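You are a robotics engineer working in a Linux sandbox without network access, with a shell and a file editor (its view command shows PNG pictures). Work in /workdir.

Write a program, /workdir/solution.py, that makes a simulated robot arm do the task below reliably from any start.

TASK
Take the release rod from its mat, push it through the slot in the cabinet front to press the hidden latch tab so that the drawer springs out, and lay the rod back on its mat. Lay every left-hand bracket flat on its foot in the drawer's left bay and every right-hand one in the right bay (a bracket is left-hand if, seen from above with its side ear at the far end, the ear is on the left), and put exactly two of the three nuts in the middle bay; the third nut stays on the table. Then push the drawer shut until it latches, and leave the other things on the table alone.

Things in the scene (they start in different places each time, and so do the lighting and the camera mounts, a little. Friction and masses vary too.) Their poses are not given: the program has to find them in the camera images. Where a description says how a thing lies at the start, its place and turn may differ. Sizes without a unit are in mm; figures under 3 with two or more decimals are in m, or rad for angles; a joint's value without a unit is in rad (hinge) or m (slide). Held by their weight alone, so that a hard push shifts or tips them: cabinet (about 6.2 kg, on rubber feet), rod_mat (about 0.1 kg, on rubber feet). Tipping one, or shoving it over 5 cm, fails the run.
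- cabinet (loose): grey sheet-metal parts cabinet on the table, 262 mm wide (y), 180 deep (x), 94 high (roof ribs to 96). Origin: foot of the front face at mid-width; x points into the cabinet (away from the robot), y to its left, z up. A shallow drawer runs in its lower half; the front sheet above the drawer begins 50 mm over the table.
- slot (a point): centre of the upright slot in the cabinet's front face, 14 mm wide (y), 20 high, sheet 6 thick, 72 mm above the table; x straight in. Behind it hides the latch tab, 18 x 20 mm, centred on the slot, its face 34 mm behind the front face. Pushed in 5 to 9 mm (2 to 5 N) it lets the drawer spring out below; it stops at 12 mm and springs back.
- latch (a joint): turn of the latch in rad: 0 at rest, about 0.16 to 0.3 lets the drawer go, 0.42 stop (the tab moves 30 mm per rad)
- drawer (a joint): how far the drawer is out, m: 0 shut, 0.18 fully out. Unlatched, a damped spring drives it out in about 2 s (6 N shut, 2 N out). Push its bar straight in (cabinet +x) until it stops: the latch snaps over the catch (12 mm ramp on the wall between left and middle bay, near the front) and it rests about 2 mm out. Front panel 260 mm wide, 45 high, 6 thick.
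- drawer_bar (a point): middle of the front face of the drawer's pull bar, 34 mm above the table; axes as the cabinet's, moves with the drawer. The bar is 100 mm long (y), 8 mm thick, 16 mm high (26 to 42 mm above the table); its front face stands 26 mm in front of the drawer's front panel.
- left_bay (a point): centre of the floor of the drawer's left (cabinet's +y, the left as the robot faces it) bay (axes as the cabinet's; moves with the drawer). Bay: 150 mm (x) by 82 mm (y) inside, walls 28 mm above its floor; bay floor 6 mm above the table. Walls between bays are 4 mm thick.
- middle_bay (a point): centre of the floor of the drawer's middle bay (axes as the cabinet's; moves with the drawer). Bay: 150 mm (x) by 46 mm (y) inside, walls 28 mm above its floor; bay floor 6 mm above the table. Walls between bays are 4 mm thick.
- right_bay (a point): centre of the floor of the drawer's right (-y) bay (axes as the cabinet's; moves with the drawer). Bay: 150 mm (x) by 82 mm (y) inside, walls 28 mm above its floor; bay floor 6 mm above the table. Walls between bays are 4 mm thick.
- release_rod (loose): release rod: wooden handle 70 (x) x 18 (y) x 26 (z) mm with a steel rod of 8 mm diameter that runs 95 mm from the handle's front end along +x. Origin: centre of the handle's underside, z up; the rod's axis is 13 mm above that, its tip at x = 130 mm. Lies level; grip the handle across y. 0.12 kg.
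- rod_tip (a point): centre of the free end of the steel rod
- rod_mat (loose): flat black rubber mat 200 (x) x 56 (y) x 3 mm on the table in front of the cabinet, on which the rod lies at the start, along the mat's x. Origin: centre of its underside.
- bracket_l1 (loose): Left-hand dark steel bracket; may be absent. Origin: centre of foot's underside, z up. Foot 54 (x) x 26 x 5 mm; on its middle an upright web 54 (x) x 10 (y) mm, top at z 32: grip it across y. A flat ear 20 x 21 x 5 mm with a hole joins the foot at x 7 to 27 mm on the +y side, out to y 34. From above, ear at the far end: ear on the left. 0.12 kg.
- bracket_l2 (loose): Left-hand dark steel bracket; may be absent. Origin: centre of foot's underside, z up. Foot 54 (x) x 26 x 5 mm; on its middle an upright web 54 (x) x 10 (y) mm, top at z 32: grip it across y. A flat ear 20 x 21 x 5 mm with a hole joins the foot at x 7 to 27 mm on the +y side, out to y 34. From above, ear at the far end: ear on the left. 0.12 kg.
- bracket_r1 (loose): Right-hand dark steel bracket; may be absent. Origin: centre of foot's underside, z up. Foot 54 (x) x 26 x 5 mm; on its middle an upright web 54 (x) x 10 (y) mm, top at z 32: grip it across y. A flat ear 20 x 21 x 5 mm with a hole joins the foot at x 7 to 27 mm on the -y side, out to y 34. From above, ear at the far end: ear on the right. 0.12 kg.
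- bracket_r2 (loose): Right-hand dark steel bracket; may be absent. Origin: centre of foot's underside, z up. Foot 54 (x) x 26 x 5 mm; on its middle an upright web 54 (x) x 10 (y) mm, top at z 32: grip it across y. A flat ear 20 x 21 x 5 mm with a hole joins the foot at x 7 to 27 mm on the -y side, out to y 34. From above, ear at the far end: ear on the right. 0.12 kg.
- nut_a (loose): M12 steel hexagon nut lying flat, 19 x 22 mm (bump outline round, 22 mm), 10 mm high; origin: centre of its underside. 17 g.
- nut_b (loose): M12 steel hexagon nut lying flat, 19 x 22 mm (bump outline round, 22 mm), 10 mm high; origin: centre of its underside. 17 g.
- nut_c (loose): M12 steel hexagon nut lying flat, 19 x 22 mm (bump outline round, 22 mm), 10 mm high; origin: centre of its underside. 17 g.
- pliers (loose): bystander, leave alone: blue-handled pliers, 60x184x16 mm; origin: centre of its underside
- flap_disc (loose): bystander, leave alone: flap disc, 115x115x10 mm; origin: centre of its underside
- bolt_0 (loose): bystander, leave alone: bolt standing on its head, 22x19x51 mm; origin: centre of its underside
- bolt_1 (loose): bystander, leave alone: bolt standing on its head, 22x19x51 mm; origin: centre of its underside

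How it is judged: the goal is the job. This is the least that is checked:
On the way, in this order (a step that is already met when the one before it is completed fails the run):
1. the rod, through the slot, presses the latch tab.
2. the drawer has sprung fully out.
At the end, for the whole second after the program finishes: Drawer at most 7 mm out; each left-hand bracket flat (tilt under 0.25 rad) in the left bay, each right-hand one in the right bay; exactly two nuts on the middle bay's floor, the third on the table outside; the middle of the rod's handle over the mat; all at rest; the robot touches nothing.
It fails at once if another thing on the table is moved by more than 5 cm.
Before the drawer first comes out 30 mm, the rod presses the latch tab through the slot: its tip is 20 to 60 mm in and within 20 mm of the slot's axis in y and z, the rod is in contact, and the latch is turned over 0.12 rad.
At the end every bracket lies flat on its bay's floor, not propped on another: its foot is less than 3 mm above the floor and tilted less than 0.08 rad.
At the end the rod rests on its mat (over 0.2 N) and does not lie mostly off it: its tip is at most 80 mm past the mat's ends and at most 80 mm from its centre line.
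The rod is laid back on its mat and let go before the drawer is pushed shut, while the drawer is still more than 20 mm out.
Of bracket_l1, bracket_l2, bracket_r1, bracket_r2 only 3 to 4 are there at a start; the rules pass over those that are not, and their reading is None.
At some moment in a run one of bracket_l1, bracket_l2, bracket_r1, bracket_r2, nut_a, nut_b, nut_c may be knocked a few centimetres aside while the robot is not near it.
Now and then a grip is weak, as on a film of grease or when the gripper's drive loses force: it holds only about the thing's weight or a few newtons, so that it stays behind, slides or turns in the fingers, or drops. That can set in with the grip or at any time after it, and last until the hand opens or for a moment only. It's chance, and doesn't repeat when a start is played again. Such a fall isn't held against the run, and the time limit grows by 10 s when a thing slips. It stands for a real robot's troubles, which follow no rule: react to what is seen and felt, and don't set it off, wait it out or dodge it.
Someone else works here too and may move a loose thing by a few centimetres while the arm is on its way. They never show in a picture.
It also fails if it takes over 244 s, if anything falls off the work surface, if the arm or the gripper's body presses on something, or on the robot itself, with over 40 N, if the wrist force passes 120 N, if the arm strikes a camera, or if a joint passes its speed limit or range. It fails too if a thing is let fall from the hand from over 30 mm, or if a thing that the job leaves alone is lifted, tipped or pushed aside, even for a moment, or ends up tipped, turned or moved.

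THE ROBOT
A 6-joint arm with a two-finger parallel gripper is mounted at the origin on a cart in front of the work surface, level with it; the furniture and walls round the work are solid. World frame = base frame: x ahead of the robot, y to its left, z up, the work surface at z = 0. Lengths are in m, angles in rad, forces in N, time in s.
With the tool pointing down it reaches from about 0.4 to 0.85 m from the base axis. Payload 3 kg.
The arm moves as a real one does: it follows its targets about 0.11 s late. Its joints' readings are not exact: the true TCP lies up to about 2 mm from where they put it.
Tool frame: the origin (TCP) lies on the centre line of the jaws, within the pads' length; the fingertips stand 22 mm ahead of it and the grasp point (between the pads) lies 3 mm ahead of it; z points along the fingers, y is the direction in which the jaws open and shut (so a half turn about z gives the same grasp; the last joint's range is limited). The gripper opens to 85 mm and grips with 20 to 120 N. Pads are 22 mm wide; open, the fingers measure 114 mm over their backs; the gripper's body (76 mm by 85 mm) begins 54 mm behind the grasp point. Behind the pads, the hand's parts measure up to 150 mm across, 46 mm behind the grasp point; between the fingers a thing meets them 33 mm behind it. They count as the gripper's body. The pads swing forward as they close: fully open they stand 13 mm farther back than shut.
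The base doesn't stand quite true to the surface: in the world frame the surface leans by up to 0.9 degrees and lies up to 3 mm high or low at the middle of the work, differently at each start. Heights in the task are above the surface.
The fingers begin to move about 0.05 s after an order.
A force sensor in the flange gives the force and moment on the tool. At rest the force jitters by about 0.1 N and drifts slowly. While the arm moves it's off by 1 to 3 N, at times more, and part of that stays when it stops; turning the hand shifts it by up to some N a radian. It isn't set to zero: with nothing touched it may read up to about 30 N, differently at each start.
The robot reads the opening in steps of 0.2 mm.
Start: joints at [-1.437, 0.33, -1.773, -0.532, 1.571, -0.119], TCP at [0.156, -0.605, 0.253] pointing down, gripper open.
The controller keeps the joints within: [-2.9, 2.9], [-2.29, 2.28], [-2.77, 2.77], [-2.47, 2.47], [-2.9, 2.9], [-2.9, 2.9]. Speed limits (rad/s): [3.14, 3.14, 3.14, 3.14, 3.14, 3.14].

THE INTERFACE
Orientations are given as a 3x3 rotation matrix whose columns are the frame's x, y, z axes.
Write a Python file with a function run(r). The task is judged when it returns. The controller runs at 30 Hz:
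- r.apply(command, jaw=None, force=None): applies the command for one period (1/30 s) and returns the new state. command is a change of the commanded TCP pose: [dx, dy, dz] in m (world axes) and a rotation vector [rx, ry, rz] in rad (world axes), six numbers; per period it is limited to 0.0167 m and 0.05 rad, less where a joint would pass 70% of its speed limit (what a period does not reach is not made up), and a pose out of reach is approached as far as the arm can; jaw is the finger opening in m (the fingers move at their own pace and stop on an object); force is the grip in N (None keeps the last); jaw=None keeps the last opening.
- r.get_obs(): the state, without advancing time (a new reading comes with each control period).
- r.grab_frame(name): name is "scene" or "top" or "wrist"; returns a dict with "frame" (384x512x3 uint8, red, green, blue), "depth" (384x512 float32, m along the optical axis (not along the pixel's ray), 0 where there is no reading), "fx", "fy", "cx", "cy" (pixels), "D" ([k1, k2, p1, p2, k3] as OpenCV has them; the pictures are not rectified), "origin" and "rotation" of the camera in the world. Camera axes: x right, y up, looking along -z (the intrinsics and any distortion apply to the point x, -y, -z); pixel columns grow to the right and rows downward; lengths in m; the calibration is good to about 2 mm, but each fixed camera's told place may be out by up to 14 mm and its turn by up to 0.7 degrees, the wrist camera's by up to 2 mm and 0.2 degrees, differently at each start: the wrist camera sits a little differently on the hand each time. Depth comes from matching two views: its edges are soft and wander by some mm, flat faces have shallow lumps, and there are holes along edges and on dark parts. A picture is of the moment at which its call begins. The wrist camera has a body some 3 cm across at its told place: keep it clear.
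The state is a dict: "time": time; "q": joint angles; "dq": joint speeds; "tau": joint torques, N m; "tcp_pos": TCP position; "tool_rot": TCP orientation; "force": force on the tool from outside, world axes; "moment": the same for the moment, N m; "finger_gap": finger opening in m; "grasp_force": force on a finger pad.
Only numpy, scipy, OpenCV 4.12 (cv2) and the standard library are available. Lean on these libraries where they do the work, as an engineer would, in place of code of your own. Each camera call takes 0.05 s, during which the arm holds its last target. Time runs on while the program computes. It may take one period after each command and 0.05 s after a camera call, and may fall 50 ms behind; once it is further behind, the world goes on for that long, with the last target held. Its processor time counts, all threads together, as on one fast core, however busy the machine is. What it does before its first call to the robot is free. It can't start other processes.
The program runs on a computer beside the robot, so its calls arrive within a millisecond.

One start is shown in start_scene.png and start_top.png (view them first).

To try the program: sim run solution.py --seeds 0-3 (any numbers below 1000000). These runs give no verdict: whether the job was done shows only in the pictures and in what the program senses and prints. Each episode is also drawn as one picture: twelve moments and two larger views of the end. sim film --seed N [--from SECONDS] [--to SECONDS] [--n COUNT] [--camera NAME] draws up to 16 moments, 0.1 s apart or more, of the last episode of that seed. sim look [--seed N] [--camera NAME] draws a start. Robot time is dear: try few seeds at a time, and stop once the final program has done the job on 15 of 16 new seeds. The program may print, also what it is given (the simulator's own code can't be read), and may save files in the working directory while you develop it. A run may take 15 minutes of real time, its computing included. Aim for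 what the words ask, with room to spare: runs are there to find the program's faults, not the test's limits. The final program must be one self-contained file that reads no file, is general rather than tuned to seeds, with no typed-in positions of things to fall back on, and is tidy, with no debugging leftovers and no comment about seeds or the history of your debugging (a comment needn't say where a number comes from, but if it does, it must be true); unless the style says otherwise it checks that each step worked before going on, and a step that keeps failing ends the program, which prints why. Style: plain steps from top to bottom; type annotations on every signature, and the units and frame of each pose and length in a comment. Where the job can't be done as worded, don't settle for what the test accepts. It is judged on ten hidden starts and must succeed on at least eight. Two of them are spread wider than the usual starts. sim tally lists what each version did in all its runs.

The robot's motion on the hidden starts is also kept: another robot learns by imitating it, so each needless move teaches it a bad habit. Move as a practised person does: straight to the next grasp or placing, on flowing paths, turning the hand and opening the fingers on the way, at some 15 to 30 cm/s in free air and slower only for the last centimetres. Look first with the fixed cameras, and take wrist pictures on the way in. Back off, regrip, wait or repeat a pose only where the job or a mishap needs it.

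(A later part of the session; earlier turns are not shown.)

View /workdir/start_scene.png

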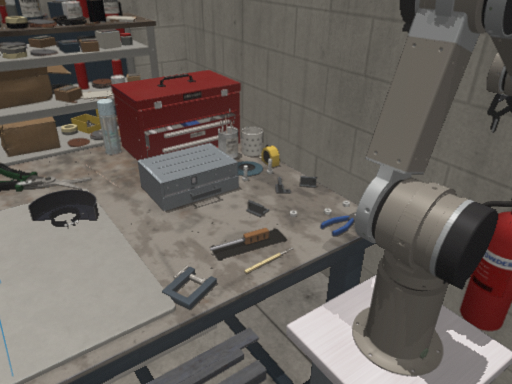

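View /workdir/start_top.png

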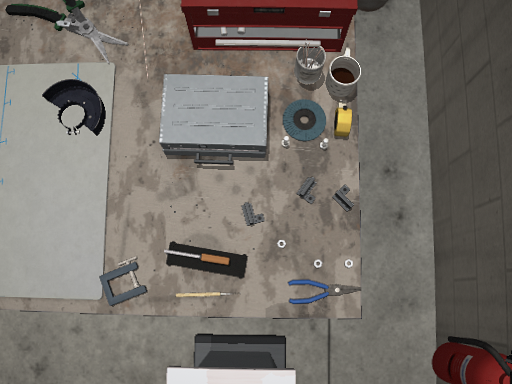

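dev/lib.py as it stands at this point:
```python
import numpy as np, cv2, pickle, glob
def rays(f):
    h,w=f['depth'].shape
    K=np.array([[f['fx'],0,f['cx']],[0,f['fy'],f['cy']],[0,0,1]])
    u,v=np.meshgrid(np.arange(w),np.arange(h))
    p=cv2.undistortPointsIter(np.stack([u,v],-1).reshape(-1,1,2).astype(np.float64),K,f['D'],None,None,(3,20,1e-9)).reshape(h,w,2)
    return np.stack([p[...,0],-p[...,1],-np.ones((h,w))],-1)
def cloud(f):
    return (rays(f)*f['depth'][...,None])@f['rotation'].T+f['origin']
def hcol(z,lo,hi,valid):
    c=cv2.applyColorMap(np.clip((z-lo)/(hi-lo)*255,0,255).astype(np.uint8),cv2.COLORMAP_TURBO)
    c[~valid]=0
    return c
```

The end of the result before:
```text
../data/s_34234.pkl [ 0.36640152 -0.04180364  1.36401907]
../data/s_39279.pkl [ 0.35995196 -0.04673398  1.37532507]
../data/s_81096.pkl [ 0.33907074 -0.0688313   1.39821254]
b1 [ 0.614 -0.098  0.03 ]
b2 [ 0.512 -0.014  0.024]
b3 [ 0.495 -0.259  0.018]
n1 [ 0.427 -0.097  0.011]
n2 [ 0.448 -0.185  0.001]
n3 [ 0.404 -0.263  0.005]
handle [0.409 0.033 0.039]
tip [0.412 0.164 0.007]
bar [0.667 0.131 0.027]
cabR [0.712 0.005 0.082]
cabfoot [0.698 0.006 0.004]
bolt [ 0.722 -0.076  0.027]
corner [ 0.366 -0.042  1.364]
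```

```bash
cd /workdir/dev; cat > probe1.py <<'E'
import numpy as np, pickle
from scipy.spatial.transform import Rotation as Rot
DT=1/30
def rot(p): return (Rot.from_euler('Z',p[3])*Rot.from_euler('Y',-p[4])*Rot.from_euler('X',np.pi))
class Arm:
    def __init__(s,r):
        s.r=r;o=r.get_obs();R=o['tool_rot']
        s.cmd=np.array([*o['tcp_pos'],np.arctan2(R[1,0],R[0,0]),0.]);s.log=[];s.fr=[];s.jaw=0.085
    def go(s,g,snap=()):
        g=np.array(g,float);a=s.cmd.copy();d=g-a
        n=int(max(np.linalg.norm(d[:3])/0.2,np.abs(d[3:]).max()/0.7,0.4)*30)
        for i in range(1,n+1):
            t=i/n;p=a+d*(10*t**3-15*t**4+6*t**5)
            o=s.r.apply([*(p-s.cmd)[:3],*(rot(p)*rot(s.cmd).inv()).as_rotvec()],jaw=s.jaw,force=60);s.cmd=p;s.log.append((p,o))
            if any(i==int(n*k) for k in snap): s.snap('mv')
    def wait(s,n=10):
        for i in range(n): s.log.append((s.cmd,s.r.apply(np.zeros(6),jaw=s.jaw)))
    def snap(s,name,cam='wrist'):
        o=s.r.get_obs();s.fr.append((name,o,s.r.grab_frame(cam)));print(name,o['time'],(o['tcp_pos']-s.cmd[:3]).round(4),o['q'].round(2))
def run(r):
    a=Arm(r);a.jaw=0.04
    a.go([0.5,-0.22,0.2,0,0],snap=(0.6,0.8));a.wait();a.snap('far')
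    a.go([0.512,-0.014,0.14,0.3,0],snap=(0.5,));a.wait();a.snap('b2 .14');a.snap('top','top')
    a.go([0.512,-0.014,0.08,0.3,0],snap=(0.5,));a.wait();a.snap('b2 .08')
    a.go([0.44,-0.14,0.12,1.2,0]);a.wait();a.snap('nuts')
    a.go([0.427,-0.097,0.06,1.57,0]);a.wait();a.snap('nut')
    a.go([0.409,0.0,0.15,1.57,0.6]);a.wait();a.snap('rod .15')
    a.go([0.409,0.033,0.09,1.57,0.6]);a.wait();a.snap('rod .09')
    a.go([0.52,0.14,0.16,0.1,0.6]);a.wait();a.snap('slot');a.snap('top','top')
    a.go([0.56,0.15,0.10,0.1,0.6]);a.wait();a.snap('slot2')
    pickle.dump((a.log,a.fr),open('data/p1.pkl','wb'))
E
cd ..; sim run dev/probe1.py --seeds 1
```

```text
seed 1: ran (14.58 s)
  peaks (forces smoothed over 0.04 s; joint_speed as a share of its limit): {'wrist_N': 2.5, 'joint_speed': 0.67}
  printed:
    mv 1.5333 [-0.0237 -0.0274  0.0045] [-0.94  0.13 -2.16 -0.72  1.57 -0.42]
    mv 2.0833 [-0.0156 -0.0126  0.003 ] [-0.65  0.19 -2.16 -0.77  1.57 -0.51]
    far 3.0 [ 0.0001 -0.0002  0.0005] [-0.55  0.24 -2.11 -0.78  1.57 -0.55]
    mv 3.5833 [ 0.0007 -0.0353  0.0129] [-0.43  0.24 -2.2  -0.87  1.57 -0.54]
    b2 .14 4.5 [ 0.0005 -0.0002  0.0009] [-0.17  0.33 -2.29 -1.05  1.57 -0.47]
    top 4.55 [ 0.0004 -0.0002  0.0008] [-0.17  0.33 -2.29 -1.05  1.57 -0.47]
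    mv 4.8 [ 0.0007 -0.0003  0.0219] [-0.17  0.36 -2.29 -1.08  1.57 -0.47]
    b2 .08 5.3833 [ 0.0003 -0.0002  0.0008] [-0.17  0.53 -2.32 -1.28  1.57 -0.47]
    nuts 7.0333 [0.0005 0.0005 0.0002] [-0.47  0.32 -2.46 -1.21  1.57 -1.67]
    nut 7.9167 [-0.     -0.0016  0.0013] [-0.4   0.57 -2.56 -1.55  1.57 -1.96]
    rod .15 9.1333 [-0.0009  0.0012 -0.001 ] [-0.45  0.02 -2.48 -0.64  2.1  -2.1 ]
    rod .09 9.9167 [ 0.0018 -0.0025  0.0022] [-0.38  0.3  -2.59 -1.07  2.12 -2.02]
    slot 12.4 [-0.0003 -0.      0.0002] [ 0.13  0.87 -2.43 -2.33  1.55  0.03]
    top 12.45 [-0.0002 -0.0001  0.0003] [ 0.13  0.87 -2.43 -2.33  1.55  0.03]
    slot2 13.2333 [ 0.0006 -0.0001  0.0023] [ 0.14  1.07 -2.23 -2.33  1.55  0.03]
seed 1 drawn, picture: /workdir/pics/film_4_1.png
1 run
```

```bash
cd /workdir/dev; cat > v3.py <<'E'
from lib import *
log,fr=pickle.load(open('../data/p1.pkl','rb'))
ims=[]
for n,o,f in fr:
    if n=='top': continue
    P=cloud(f);c=hcol(P[...,2],-0.01,0.05 if 'slot' not in n else 0.11,f['depth']>0)
    im=f['frame'][...,::-1].copy();cv2.putText(im,n,(5,20),0,0.6,(0,255,255),2)
    ims.append(np.hstack([im,c]))
    print(n,(o['tool_rot'].T@(f['origin']-o['tcp_pos'])).round(4))
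print(len(ims))
cv2.imwrite('../m.png',np.vstack([np.hstack(ims[2*k:2*k+2]) for k in range(1,4)]))
ims.append(ims[0])
cv2.imwrite('../m2.png',np.vstack([np.hstack(ims[2*k:2*k+2]) for k in range(4,7)]))
from scipy.optimize import least_squares
from scipy.spatial.transform import Rotation as Rot
Q=np.array([o['q'] for p,o in log]);X=np.array([o['tcp_pos'] for p,o in log]);Z=np.array([o['tool_rot'][:,2] for p,o in log])
def fk(p):
    d1,a1,a2,a3,d4,d5,d6=p
    t2=Q[:,1];t3=t2-Q[:,2];t4=t3+Q[:,3]
    r=a1+a2*np.sin(t2)+a3*np.sin(t3)+d5*np.sin(t4);z=d1+a2*np.cos(t2)+a3*np.cos(t3)+d5*np.cos(t4)
    c,s=np.cos(Q[:,0]),np.sin(Q[:,0])
    return np.stack([r*c-d4*s,r*s+d4*c,z],1)+d6*Z
s=least_squares(lambda p:(fk(p)-X).ravel(),[.2,0,.4,.4,.07,.1,.25]);print(s.x.round(4),np.abs(s.fun).max())
E
python3 v3.py
```

View /workdir/m.png

View /workdir/m2.png

View /workdir/pics/film_4_1.png

```text
mv [ 0.0843 -0.013  -0.1203]
mv [ 0.0843 -0.013  -0.1204]
far [ 0.0843 -0.013  -0.1204]
mv [ 0.0843 -0.013  -0.1204]
b2 .14 [ 0.0843 -0.013  -0.1203]
mv [ 0.0843 -0.013  -0.1204]
b2 .08 [ 0.0843 -0.013  -0.1203]
nuts [ 0.0843 -0.013  -0.1203]
nut [ 0.0843 -0.013  -0.1204]
rod .15 [ 0.0843 -0.013  -0.1203]
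rod .09 [ 0.0843 -0.013  -0.1203]
slot [ 0.0843 -0.013  -0.1203]
slot2 [ 0.0843 -0.013  -0.1203]
13
[ 0.2755 -0.      0.3619  0.3148  0.0742  0.232   0.2049] 3.3306690738754696e-16
```

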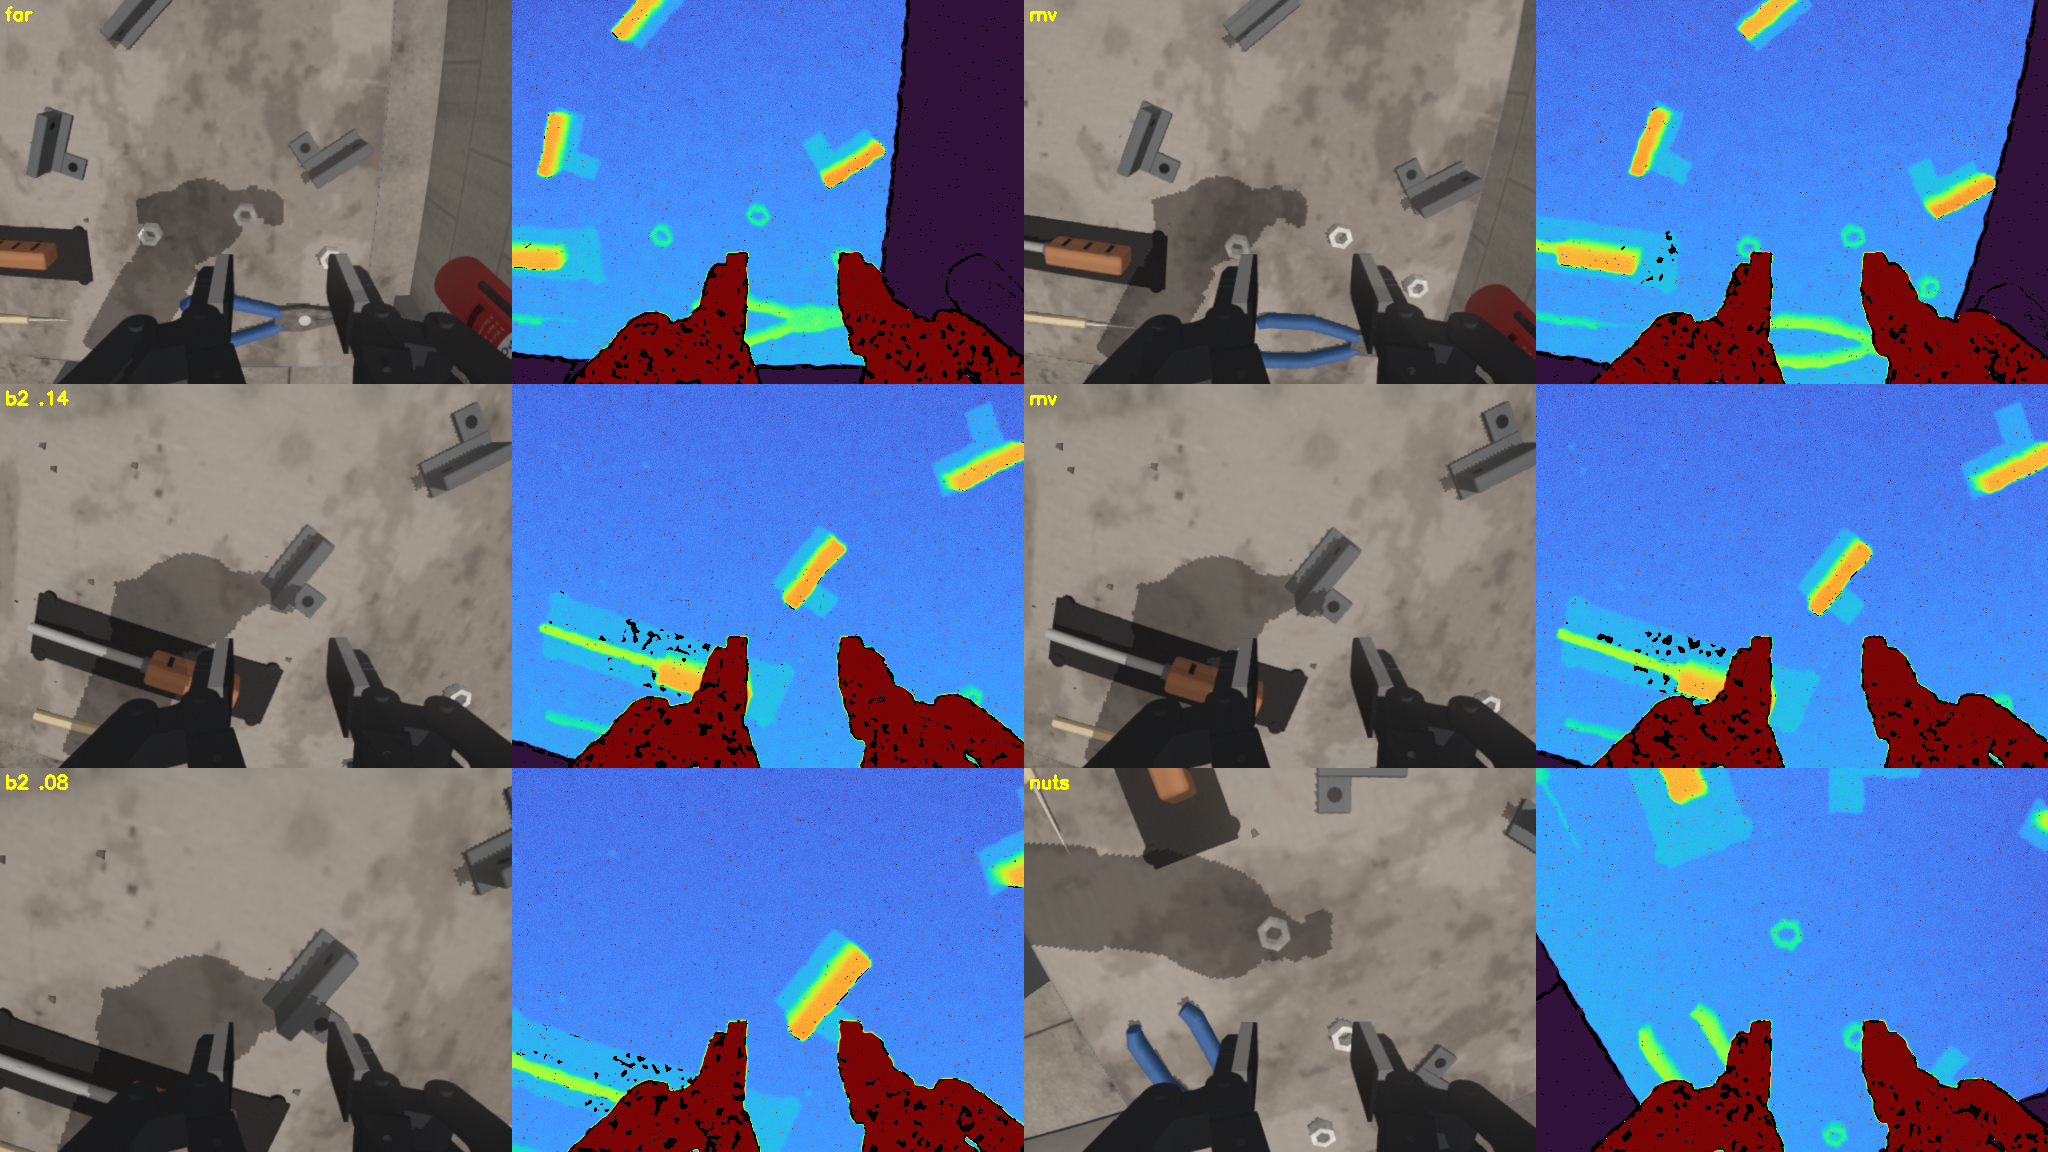

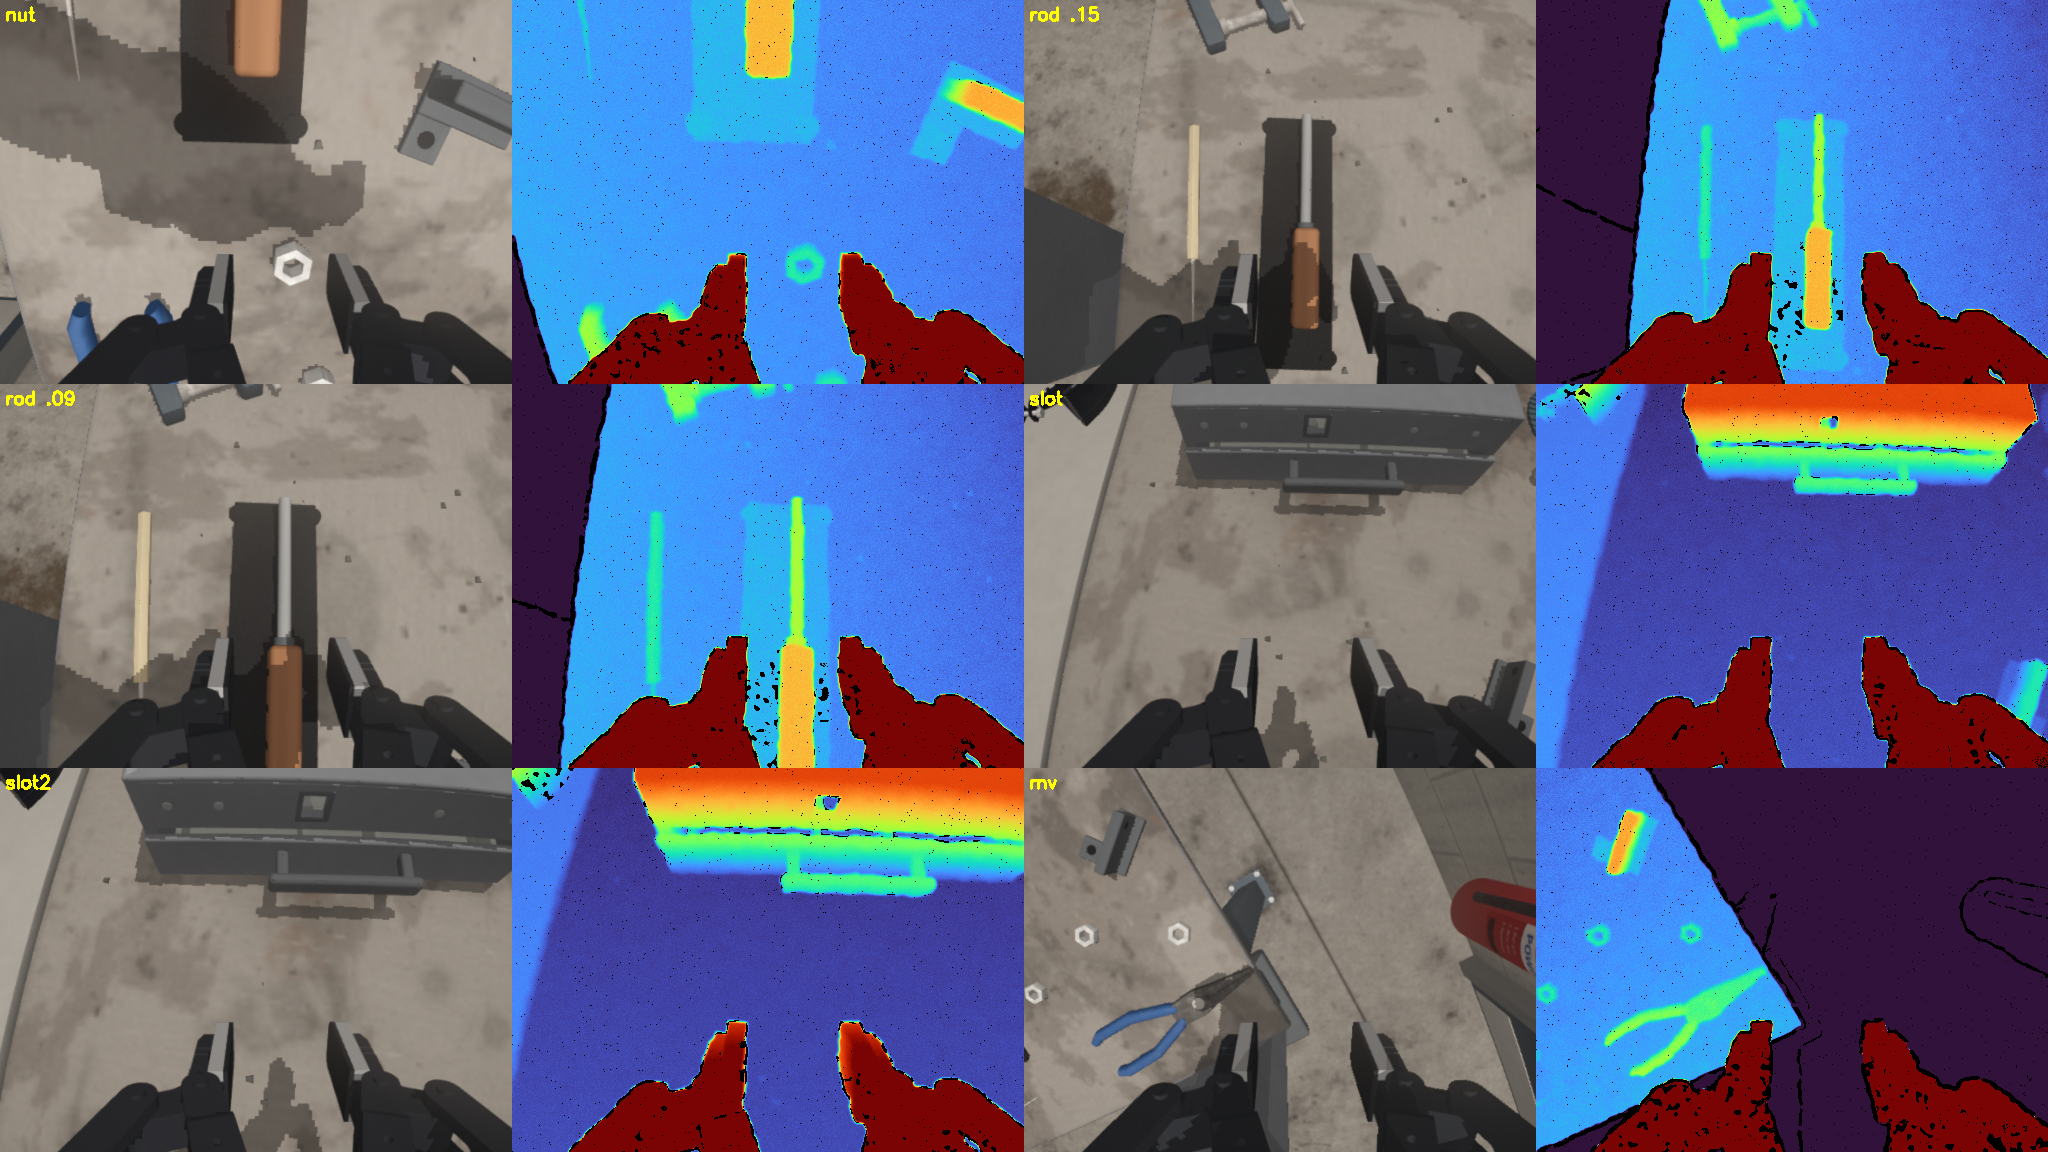

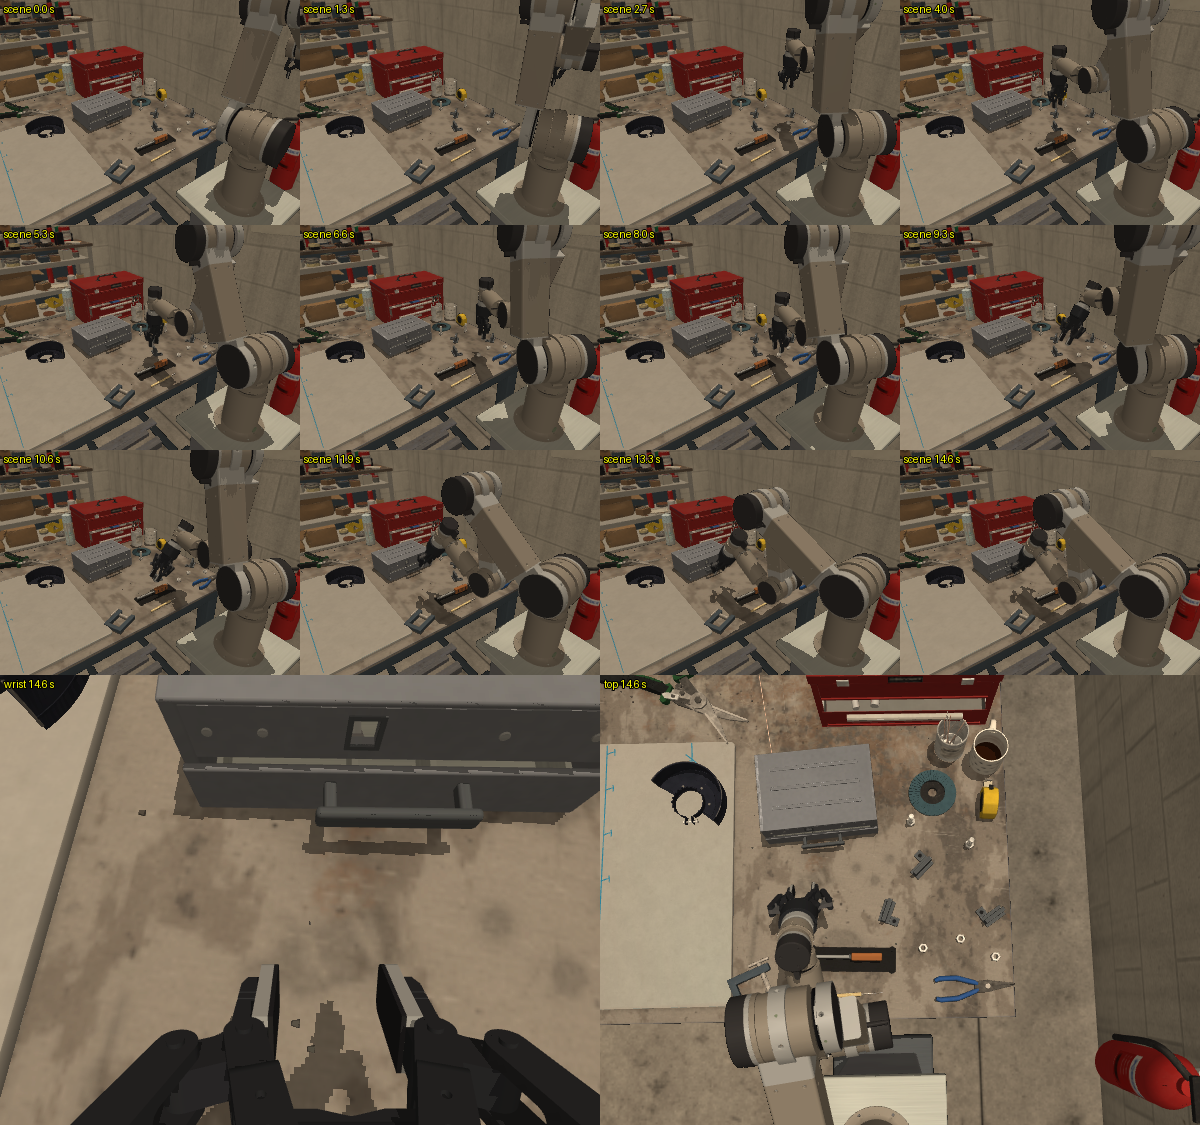

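```bash
cd /workdir/dev; cat > ik.py <<'E'
import numpy as np
from scipy.spatial.transform import Rotation as Rot
def rot(p): return (Rot.from_euler('Z',p[3])*Rot.from_euler('Y',-p[4])*Rot.from_euler('X',np.pi)).as_matrix()
def ik(p):
    R=rot(p);z=R[:,2];w=np.array(p[:3])-0.2049*z
    q1=np.arctan2(w[1],w[0])-np.arcsin(0.0742/np.hypot(*w[:2]))
    er=np.array([np.cos(q1),np.sin(q1),0]);r=w@er
    t4=np.pi/2-np.arctan2(z@er,-z[2])
    a=r-0.232*np.sin(t4);b=w[2]-0.2755-0.232*np.cos(t4);D=np.hypot(a,b)
    q3=-np.arccos(np.clip((D*D-.3619**2-.3148**2)/(2*.3619*.3148),-1,1))
    q2=np.arctan2(a,b)-np.arctan2(.3148*np.sin(-q3),.3619+.3148*np.cos(q3))
    return np.array([q1,q2,q3,t4-q2+q3,D,b+.2755]).round(3)
if __name__=='__main__':
  print(ik([0.56,0.15,0.10,0.1,0.6]))
  for pitch in (0,0.4,0.5):
    print('pitch',pitch)
    for x in (0.38,0.40):
        for yaw in (1.3,1.57,1.8): print(' rod',x,yaw,ik([x,0.03,0.03,yaw,pitch]),ik([x,0.03,0.1,yaw,pitch]))
    for x in (0.50,0.54,0.58): print(' slot',x,ik([x,0.12,0.086,0,pitch]),ik([x-0.04,0.12,0.136,0,pitch]))
  for pitch in (0,0.15,0.3): print(pitch,ik([0.43,0.1,0.045,0,pitch]),ik([0.47,0.1,0.045,0,pitch]))
E
python3 ik.py; cat > v4.py <<'E'
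from lib import *
log,fr=pickle.load(open('../data/p1.pkl','rb'))
for n,o,f in fr:
    if n=='top': continue
    P=cloud(f)[f['depth']>0]; Q=P[np.abs(P[:,2])<0.012]
    if len(Q)<1000: continue
    for t in (0.004,0.002,0.0015):
        A=np.c_[Q[:,0]-.5,Q[:,1],np.ones(len(Q))]
        c=np.linalg.lstsq(A,Q[:,2],rcond=None)[0];r=P[:,2]-np.c_[P[:,0]-.5,P[:,1],np.ones(len(P))]@c;Q=P[np.abs(r)<t]
    print(n,c.round(4),r[np.abs(r)<t].std().round(5))
F=np.array([o['force'] for p,o in log]);print(np.round(F[::8],1))
n,o,f=fr[-1]
P=cloud(f);c=hcol(P[...,0]+0.1*P[...,1],0.69,0.74,f['depth']>0)
a=np.hstack([f['frame'][:130,240:400,::-1],c[:130,240:400]])
n,o,f=fr[-3]
P=cloud(f);c=hcol(P[...,0]+0.1*P[...,1],0.69,0.74,f['depth']>0)
b=np.hstack([f['frame'][:130,240:400,::-1],c[:130,240:400]])
cv2.imwrite('../m.png',cv2.resize(np.vstack([a,b]),None,fx=5,fy=5,interpolation=cv2.INTER_NEAREST))
E
python3 v4.py
```

View /workdir/m.png

```text
[ 0.142  1.07  -2.228 -2.327  0.302  0.138]
pitch 0
 rod 0.38 1.3 [-0.117  0.805 -2.724 -1.958  0.148  0.235] [-0.117  0.324 -2.733 -1.486  0.145  0.305]
 rod 0.38 1.57 [-0.117  0.805 -2.724 -1.958  0.148  0.235] [-0.117  0.324 -2.733 -1.486  0.145  0.305]
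 rod 0.38 1.8 [-0.117  0.805 -2.724 -1.958  0.148  0.235] [-0.117  0.324 -2.733 -1.486  0.145  0.305]
 rod 0.4 1.3 [-0.111  0.762 -2.662 -1.853  0.167  0.235] [-0.111  0.338 -2.669 -1.437  0.165  0.305]
 rod 0.4 1.57 [-0.111  0.762 -2.662 -1.853  0.167  0.235] [-0.111  0.338 -2.669 -1.437  0.165  0.305]
 rod 0.4 1.8 [-0.111  0.762 -2.662 -1.853  0.167  0.235] [-0.111  0.338 -2.669 -1.437  0.165  0.305]
 slot 0.5 [ 0.091  0.517 -2.308 -1.255  0.277  0.291] [ 0.098  0.277 -2.409 -1.115  0.246  0.341]
 slot 0.54 [ 0.084  0.566 -2.177 -1.172  0.317  0.291] [ 0.091  0.348 -2.285 -1.061  0.284  0.341]
 slot 0.58 [ 0.078  0.62  -2.042 -1.091  0.356  0.291] [ 0.084  0.418 -2.156 -1.003  0.323  0.341]
pitch 0.4
 rod 0.38 1.3 [-0.337  0.933 -2.774 -2.108  0.132  0.225] [-0.337  0.395 -2.801 -1.598  0.124  0.295]
 rod 0.38 1.57 [-0.325  0.701 -2.722 -1.718  0.148  0.25 ] [-0.325  0.229 -2.708 -1.232  0.153  0.32 ]
 rod 0.38 1.8 [-0.305  0.564 -2.661 -1.442  0.167  0.268] [-0.305  0.16  -2.626 -1.004  0.178  0.338]
 rod 0.4 1.3 [-0.319  0.874 -2.712 -1.995  0.152  0.223] [-0.319  0.404 -2.737 -1.55   0.143  0.293]
 rod 0.4 1.57 [-0.309  0.68  -2.658 -1.64   0.168  0.248] [-0.309  0.264 -2.648 -1.214  0.171  0.318]
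 rod 0.4 1.8 [-0.291  0.565 -2.597 -1.385  0.187  0.266] [-0.291  0.204 -2.567 -0.993  0.197  0.336]
 slot 0.5 [ 0.108  0.934 -2.446 -2.206  0.235  0.185] [ 0.119  0.74  -2.613 -2.181  0.182  0.235]
 slot 0.54 [ 0.098  0.908 -2.327 -2.062  0.272  0.185] [ 0.108  0.714 -2.492 -2.033  0.221  0.235]
 slot 0.58 [ 0.091  0.904 -2.203 -1.935  0.309  0.185] [ 0.098  0.714 -2.367 -1.909  0.259  0.235]
pitch 0.5
 rod 0.38 1.3 [-0.389  0.944 -2.779 -2.087  0.131  0.225] [-0.389  0.4   -2.807 -1.572  0.122  0.295]
 rod 0.38 1.57 [-0.371  0.659 -2.708 -1.601  0.153  0.255] [-0.371  0.204 -2.688 -1.126  0.159  0.325]
 rod 0.38 1.8 [-0.345  0.514 -2.626 -1.281  0.178  0.276] [-0.345  0.142 -2.584 -0.866  0.192  0.346]
 rod 0.4 1.3 [-0.368  0.888 -2.716 -1.98   0.15   0.222] [-0.368  0.414 -2.744 -1.534  0.141  0.292]
 rod 0.4 1.57 [-0.353  0.648 -2.645 -1.537  0.172  0.253] [-0.353  0.246 -2.63  -1.119  0.177  0.323]
 rod 0.4 1.8 [-0.329  0.525 -2.564 -1.236  0.198  0.274] [-0.329  0.189 -2.527 -0.863  0.21   0.344]
 slot 0.5 [ 0.112  1.065 -2.426 -2.417  0.241  0.155] [ 0.124  0.908 -2.609 -2.443  0.184  0.205]
 slot 0.54 [ 0.102  1.023 -2.314 -2.264  0.276  0.155] [ 0.112  0.854 -2.493 -2.273  0.22   0.205]
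 slot 0.58 [ 0.094  1.006 -2.195 -2.128  0.311  0.155] [ 0.102  0.832 -2.372 -2.131  0.258  0.205]
0 [ 0.06   0.647 -2.542 -1.618  0.205  0.25 ] [ 0.055  0.649 -2.416 -1.495  0.244  0.25 ]
0.15 [ 0.064  0.858 -2.601 -2.038  0.186  0.213] [ 0.058  0.813 -2.481 -1.873  0.224  0.213]
0.3 [ 0.069  1.107 -2.605 -2.44   0.185  0.172] [ 0.063  1.018 -2.497 -2.244  0.219  0.172]
mv [-0.0178 -0.0008 -0.0001] 0.00067
mv [-0.0178 -0.002   0.    ] 0.00067
far [-0.0176 -0.0024  0.0001] 0.00066
mv [-0.0175 -0.0031  0.0001] 0.00066
b2 .14 [-0.0168 -0.0043  0.0003] 0.00063
mv [-0.0169 -0.0043  0.0003] 0.00063
b2 .08 [-0.0176 -0.0042  0.0001] 0.00062
nuts [-0.0172 -0.0024 -0.0002] 0.00062
nut [-0.017  -0.002  -0.0004] 0.0006
rod .15 [-0.0216 -0.0038 -0.0004] 0.00064
rod .09 [-0.0213 -0.0041 -0.0006] 0.00061
slot [-0.0142  0.0004 -0.0002] 0.00066
slot2 [-0.0153 -0.0006 -0.0001] 0.00063
[[ 1.1 -7.5 -3.2]
 [ 0.4 -7.9 -2.9]
 [ 1.7 -6.9 -2.1]
 [ 0.3 -7.5 -3. ]
 [ 0.5 -6.2 -3.5]
 [ 3.9 -4.1 -1.8]
 [ 1.4 -3.8 -2.9]
 [ 4.4 -0.9 -4.7]
 [ 3.6 -1.6 -2.6]
 [ 2.6 -0.3 -3.2]
 [ 2.5 -1.  -3.4]
 [ 2.6 -0.9 -3.4]
 [ 2.7 -3.5 -3.4]
 [ 2.3 -1.6 -4.1]
 [ 1.6  1.3 -6. ]
 [ 2.3 -0.  -3.5]
 [ 2.1  0.3 -2.9]
 [ 1.6  0.8 -2.5]
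 [ 2.1  0.8 -2.6]
 [ 2.2  0.6 -2.7]
 [ 2.3  1.9 -4. ]
 [ 1.1  1.1 -2.2]
 [-0.   2.3 -4.2]
 [-2.4  3.  -3.2]
 [-2.1  3.  -4. ]
 [-1.9  2.8 -3.3]
 [-3.   1.5 -3.1]
 [-4.1  1.1 -3. ]
 [-4.1  1.7 -2.7]
 [-4.7  1.4 -4.1]
 [-5.2  0.2 -2. ]
 [-4.2 -1.5 -1.4]
 [-4.3 -1.  -1.6]
 [-5.5 -3.4  1.3]
 [-4.  -1.3 -1.8]
 [-4.5 -1.4 -1.2]
 [-4.  -1.8 -0.6]
 [-3.7 -1.5 -1.8]
 [-4.9 -0.4 -2. ]
 [-4.2 -1.5 -0.3]
 [-2.8  0.7 -1. ]
 [-1.5 -1.  -1.7]
 [-0.7 -1.  -0.4]
 [-0.2 -0.4 -2. ]
 [-0.9 -0.8 -1.5]
 [-1.9 -1.9  1.7]
 [-0.3 -1.6 -0.8]]
```

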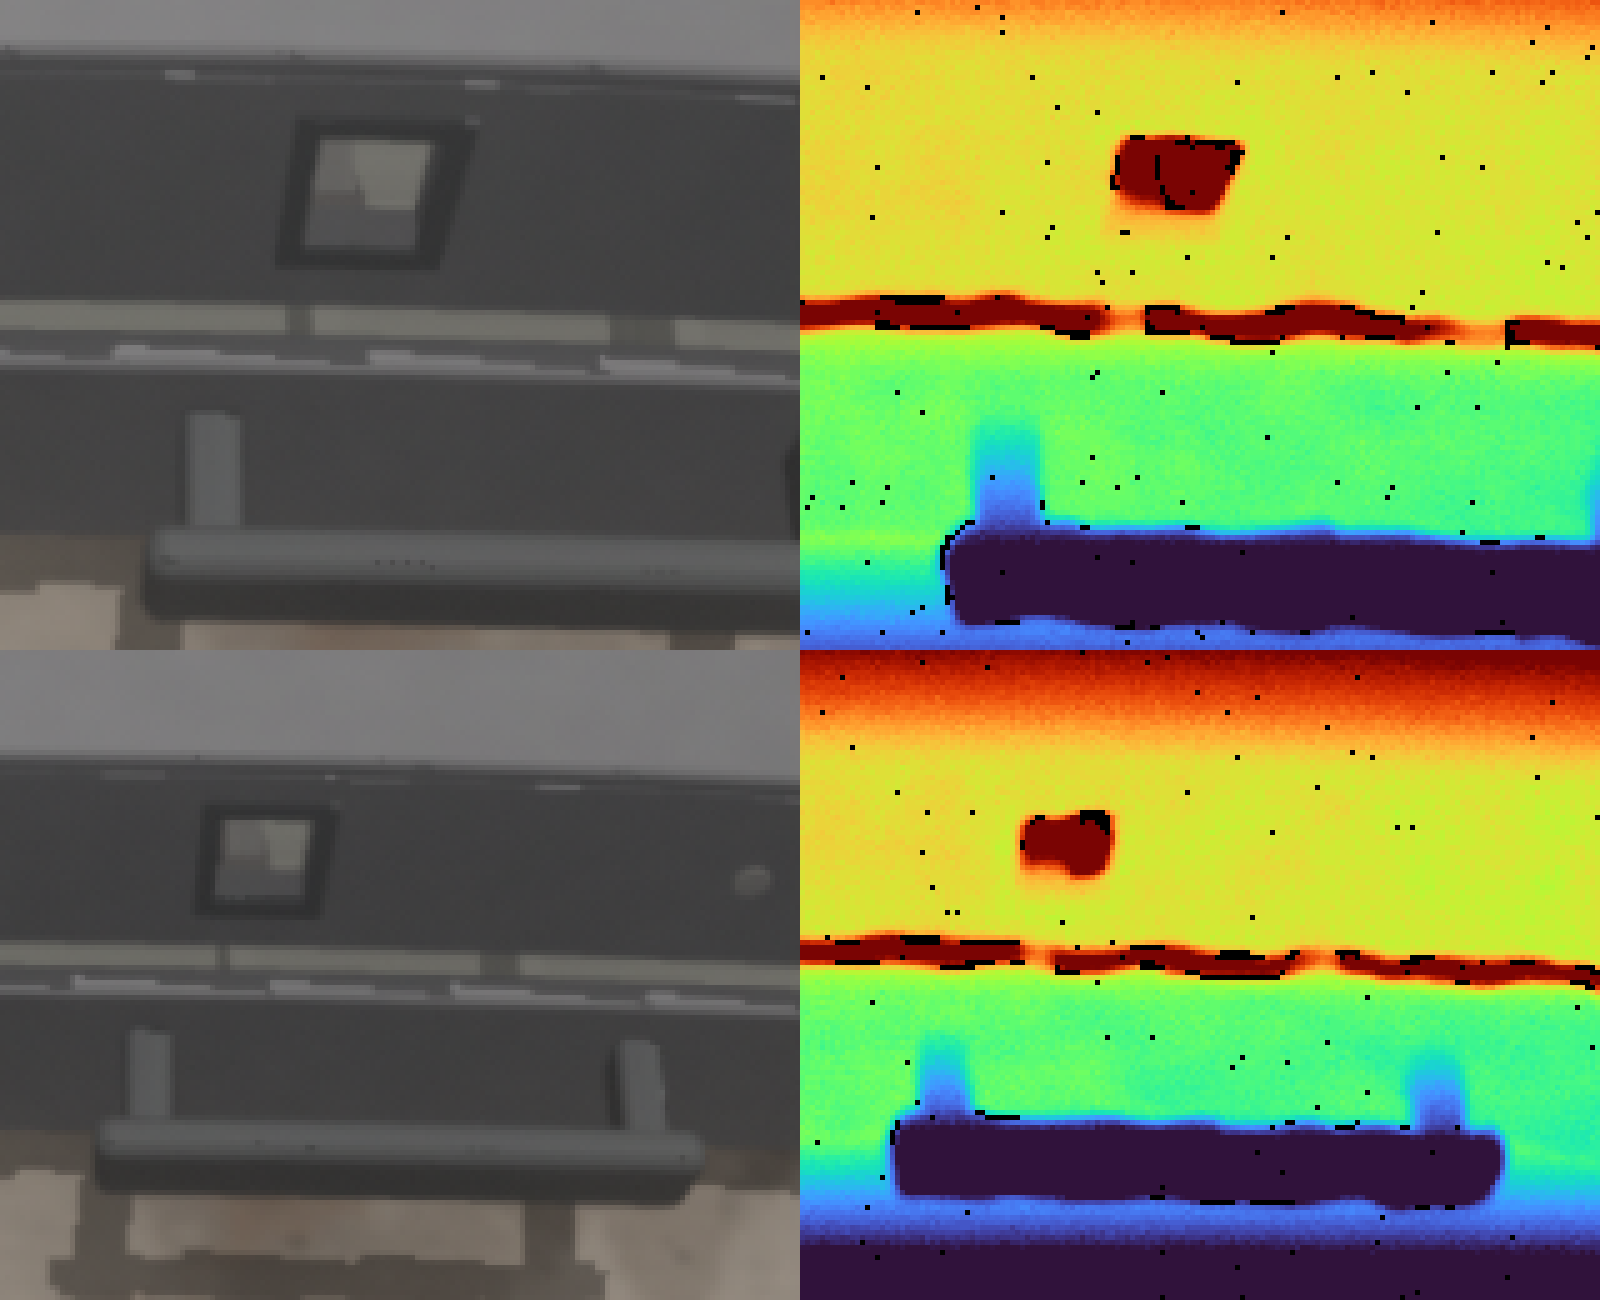

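```bash
cd /workdir/dev; cat > v5.py <<'E'
from lib import *
log,fr=pickle.load(open('../data/p1.pkl','rb'))
def tab(f):
    P=cloud(f);v=f['depth']>0;Q=P[v];Q=Q[np.abs(Q[:,2])<0.012]
    for t in (0.004,0.002,0.0015):
        c=np.linalg.lstsq(np.c_[Q[:,:2],np.ones(len(Q))],Q[:,2],rcond=None)[0];A=P[v];Q=A[np.abs(A[:,2]-A[:,:2]@c[:2]-c[2])<t]
    n=np.array([-c[0],-c[1],1]);n/=np.linalg.norm(n)
    from scipy.spatial.transform import Rotation as R
    M=R.align_vectors([n],[[0,0,1]])[0].as_matrix()
    return ((P-[0,0,c[2]])@M)[v],f['frame'][v]
def plot(a,b,col,s=5000,size=(700,900)):
    im=np.full((*size,3),255,np.uint8);u=((a-a.min())*s).astype(int);w=size[0]-1-((b-b.min())*s).astype(int);k=(u<size[1])&(w>=0);im[w[k],u[k]]=col[k,::-1];return im
P,C=tab(fr[-1][2])
k=(P[:,2]>0.056)&(P[:,2]<0.088)&(np.abs(P[:,1]-0.13)<0.1)&(P[:,0]<0.74)
c=np.polyfit(P[k,1],P[k,0],1);yaw=-np.arctan(c[0]);print(yaw)
L=(P-[c[1],0,0])@np.array([[np.cos(yaw),-np.sin(yaw),0],[np.sin(yaw),np.cos(yaw),0],[0,0,1]])
b=(L[:,0]<-0.02)&(L[:,2]>0.035)&(L[:,2]<0.05)&(L[:,0]>-0.05);y0=(L[b,1].min()+L[b,1].max())/2;print('bar',np.ptp(L[b,1]),y0,np.percentile(L[b,0],[1,50,99]),np.percentile(L[b,2],[50,90]));L[:,1]-=y0
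print('panel',np.median(L[(L[:,2]>0.01)&(L[:,2]<0.04)&(L[:,0]>-0.012)&(L[:,0]<0.005),0]),'face',np.median(L[k,0]))
k=(L[:,0]>-0.06)&(L[:,0]<0.06)&(np.abs(L[:,1])<0.14)
a=plot(L[k,0],L[k,2],C[k]);
k=(L[:,0]>-0.04)&(L[:,0]<0.004)&(L[:,1]>-0.04)&(L[:,1]<0.14)&(L[:,2]>0.003);b=plot(-L[k,1],L[k,2],C[k]);print(L[k,1].max())
P,C=tab([f for n,o,f in fr if n=='rod .09'][0])
k=(np.abs(P[:,0]-0.405)<0.04)&(P[:,2]<0.045)&(P[:,1]>-0.02)&(P[:,1]<0.17)
c=plot(P[k,1],P[k,2],C[k],size=(400,900));k&=P[:,2]>0.008;d=plot(P[k,1],P[k,0],C[k],size=(400,900))
cv2.imwrite('../m.png',np.vstack([np.hstack([a,b]),np.hstack([c,d])]))
t=np.array([o['time'] for p,o in log]);X=np.array([o['tcp_pos'] for p,o in log]);Pc=np.array([p[:3] for p,o in log])
print((np.linalg.norm(np.diff(X,axis=0),axis=1)/np.diff(t))[35:70].round(2));print((np.linalg.norm(np.diff(Pc,axis=0),axis=1)*30)[35:70].round(2))
print(np.c_[t,(X-Pc)*1000][70:88].round(2));print([o['finger_gap'] for p,o in log[:30]])
E
python3 v5.py
```

View /workdir/m.png

```text
0.0938689176609887
bar 0.09927895085350058 0.11691321598880203 [-0.03107737 -0.02840598 -0.02039123] [0.04063913 0.04220936]
panel -0.004218664885787983 face 0.003635487106844341
0.13294404855051306
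[0.36 0.37 0.37 0.38 0.38 0.38 0.38 0.37 0.37 0.37 0.31 0.21 0.24 0.28
 0.3  0.31 0.31 0.31 0.3  0.29 0.28 0.26 0.24 0.23 0.22 0.17 0.11 0.12
 0.12 0.12 0.12 0.11 0.1  0.09 0.07]
[0.38 0.38 0.38 0.38 0.38 0.37 0.37 0.37 0.36 0.35 0.35 0.34 0.33 0.32
 0.31 0.3  0.29 0.27 0.26 0.25 0.23 0.22 0.2  0.19 0.17 0.16 0.14 0.13
 0.11 0.1  0.08 0.07 0.06 0.05 0.04]
[[ 2.47 -4.   -3.56  1.23]
 [ 2.5  -3.18 -2.82  1.06]
 [ 2.53 -2.44 -2.14  0.91]
 [ 2.57 -1.79 -1.55  0.79]
 [ 2.6  -1.24 -1.05  0.7 ]
 [ 2.63 -0.8  -0.66  0.62]
 [ 2.67 -0.47 -0.37  0.57]
 [ 2.7  -0.25 -0.21  0.54]
 [ 2.73 -0.12 -0.13  0.53]
 [ 2.77 -0.04 -0.11  0.52]
 [ 2.8   0.   -0.11  0.52]
 [ 2.83  0.03 -0.12  0.53]
 [ 2.87  0.05 -0.14  0.53]
 [ 2.9   0.07 -0.15  0.54]
 [ 2.93  0.09 -0.15  0.54]
 [ 2.97  0.09 -0.16  0.54]
 [ 3.    0.1  -0.17  0.55]
 [ 3.08  0.12 -0.23  0.57]]
[0.08547, 0.083916, 0.07992, 0.07548, 0.070818, 0.066156, 0.061494, 0.05661, 0.051504, 0.04662, 0.041514, 0.040182, 0.03996, 0.03996, 0.03996, 0.03996, 0.03996, 0.03996, 0.03996, 0.03996, 0.03996, 0.03996, 0.03996, 0.03996, 0.03996, 0.03996, 0.03996, 0.03996, 0.03996, 0.03996]
```

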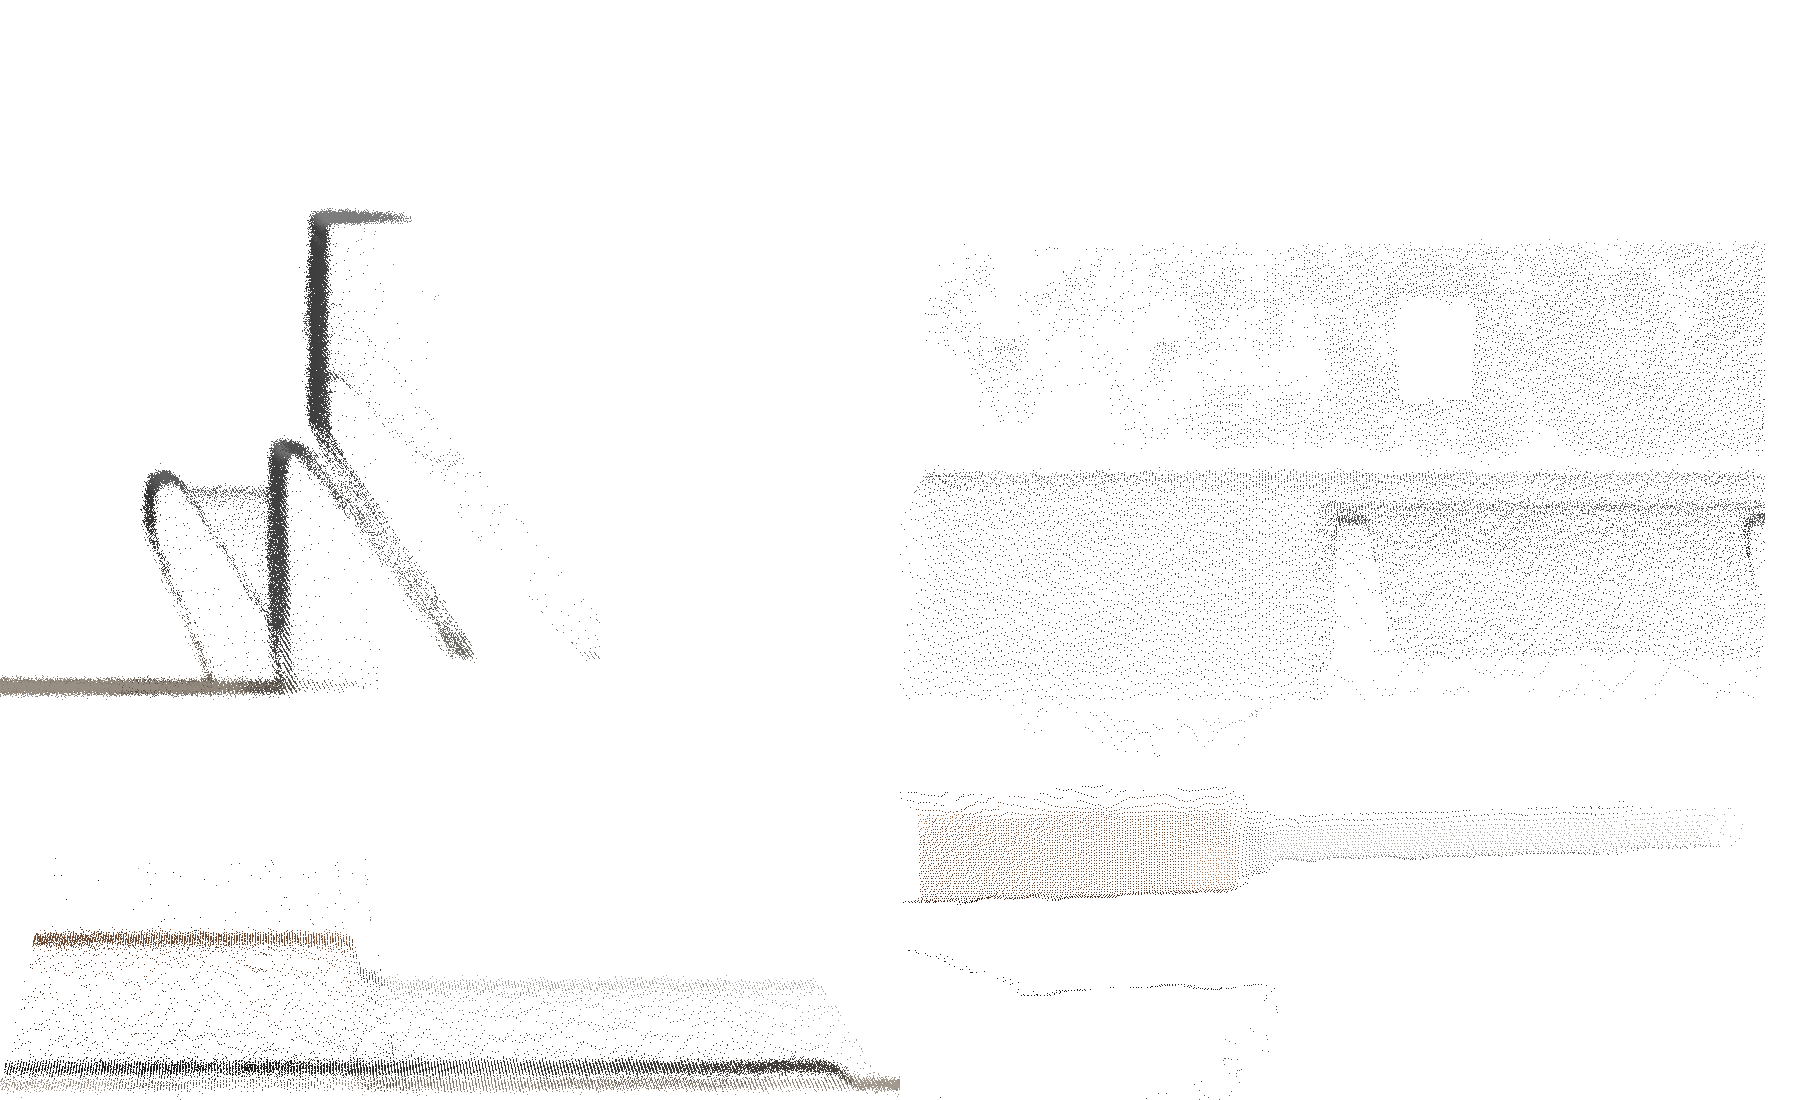

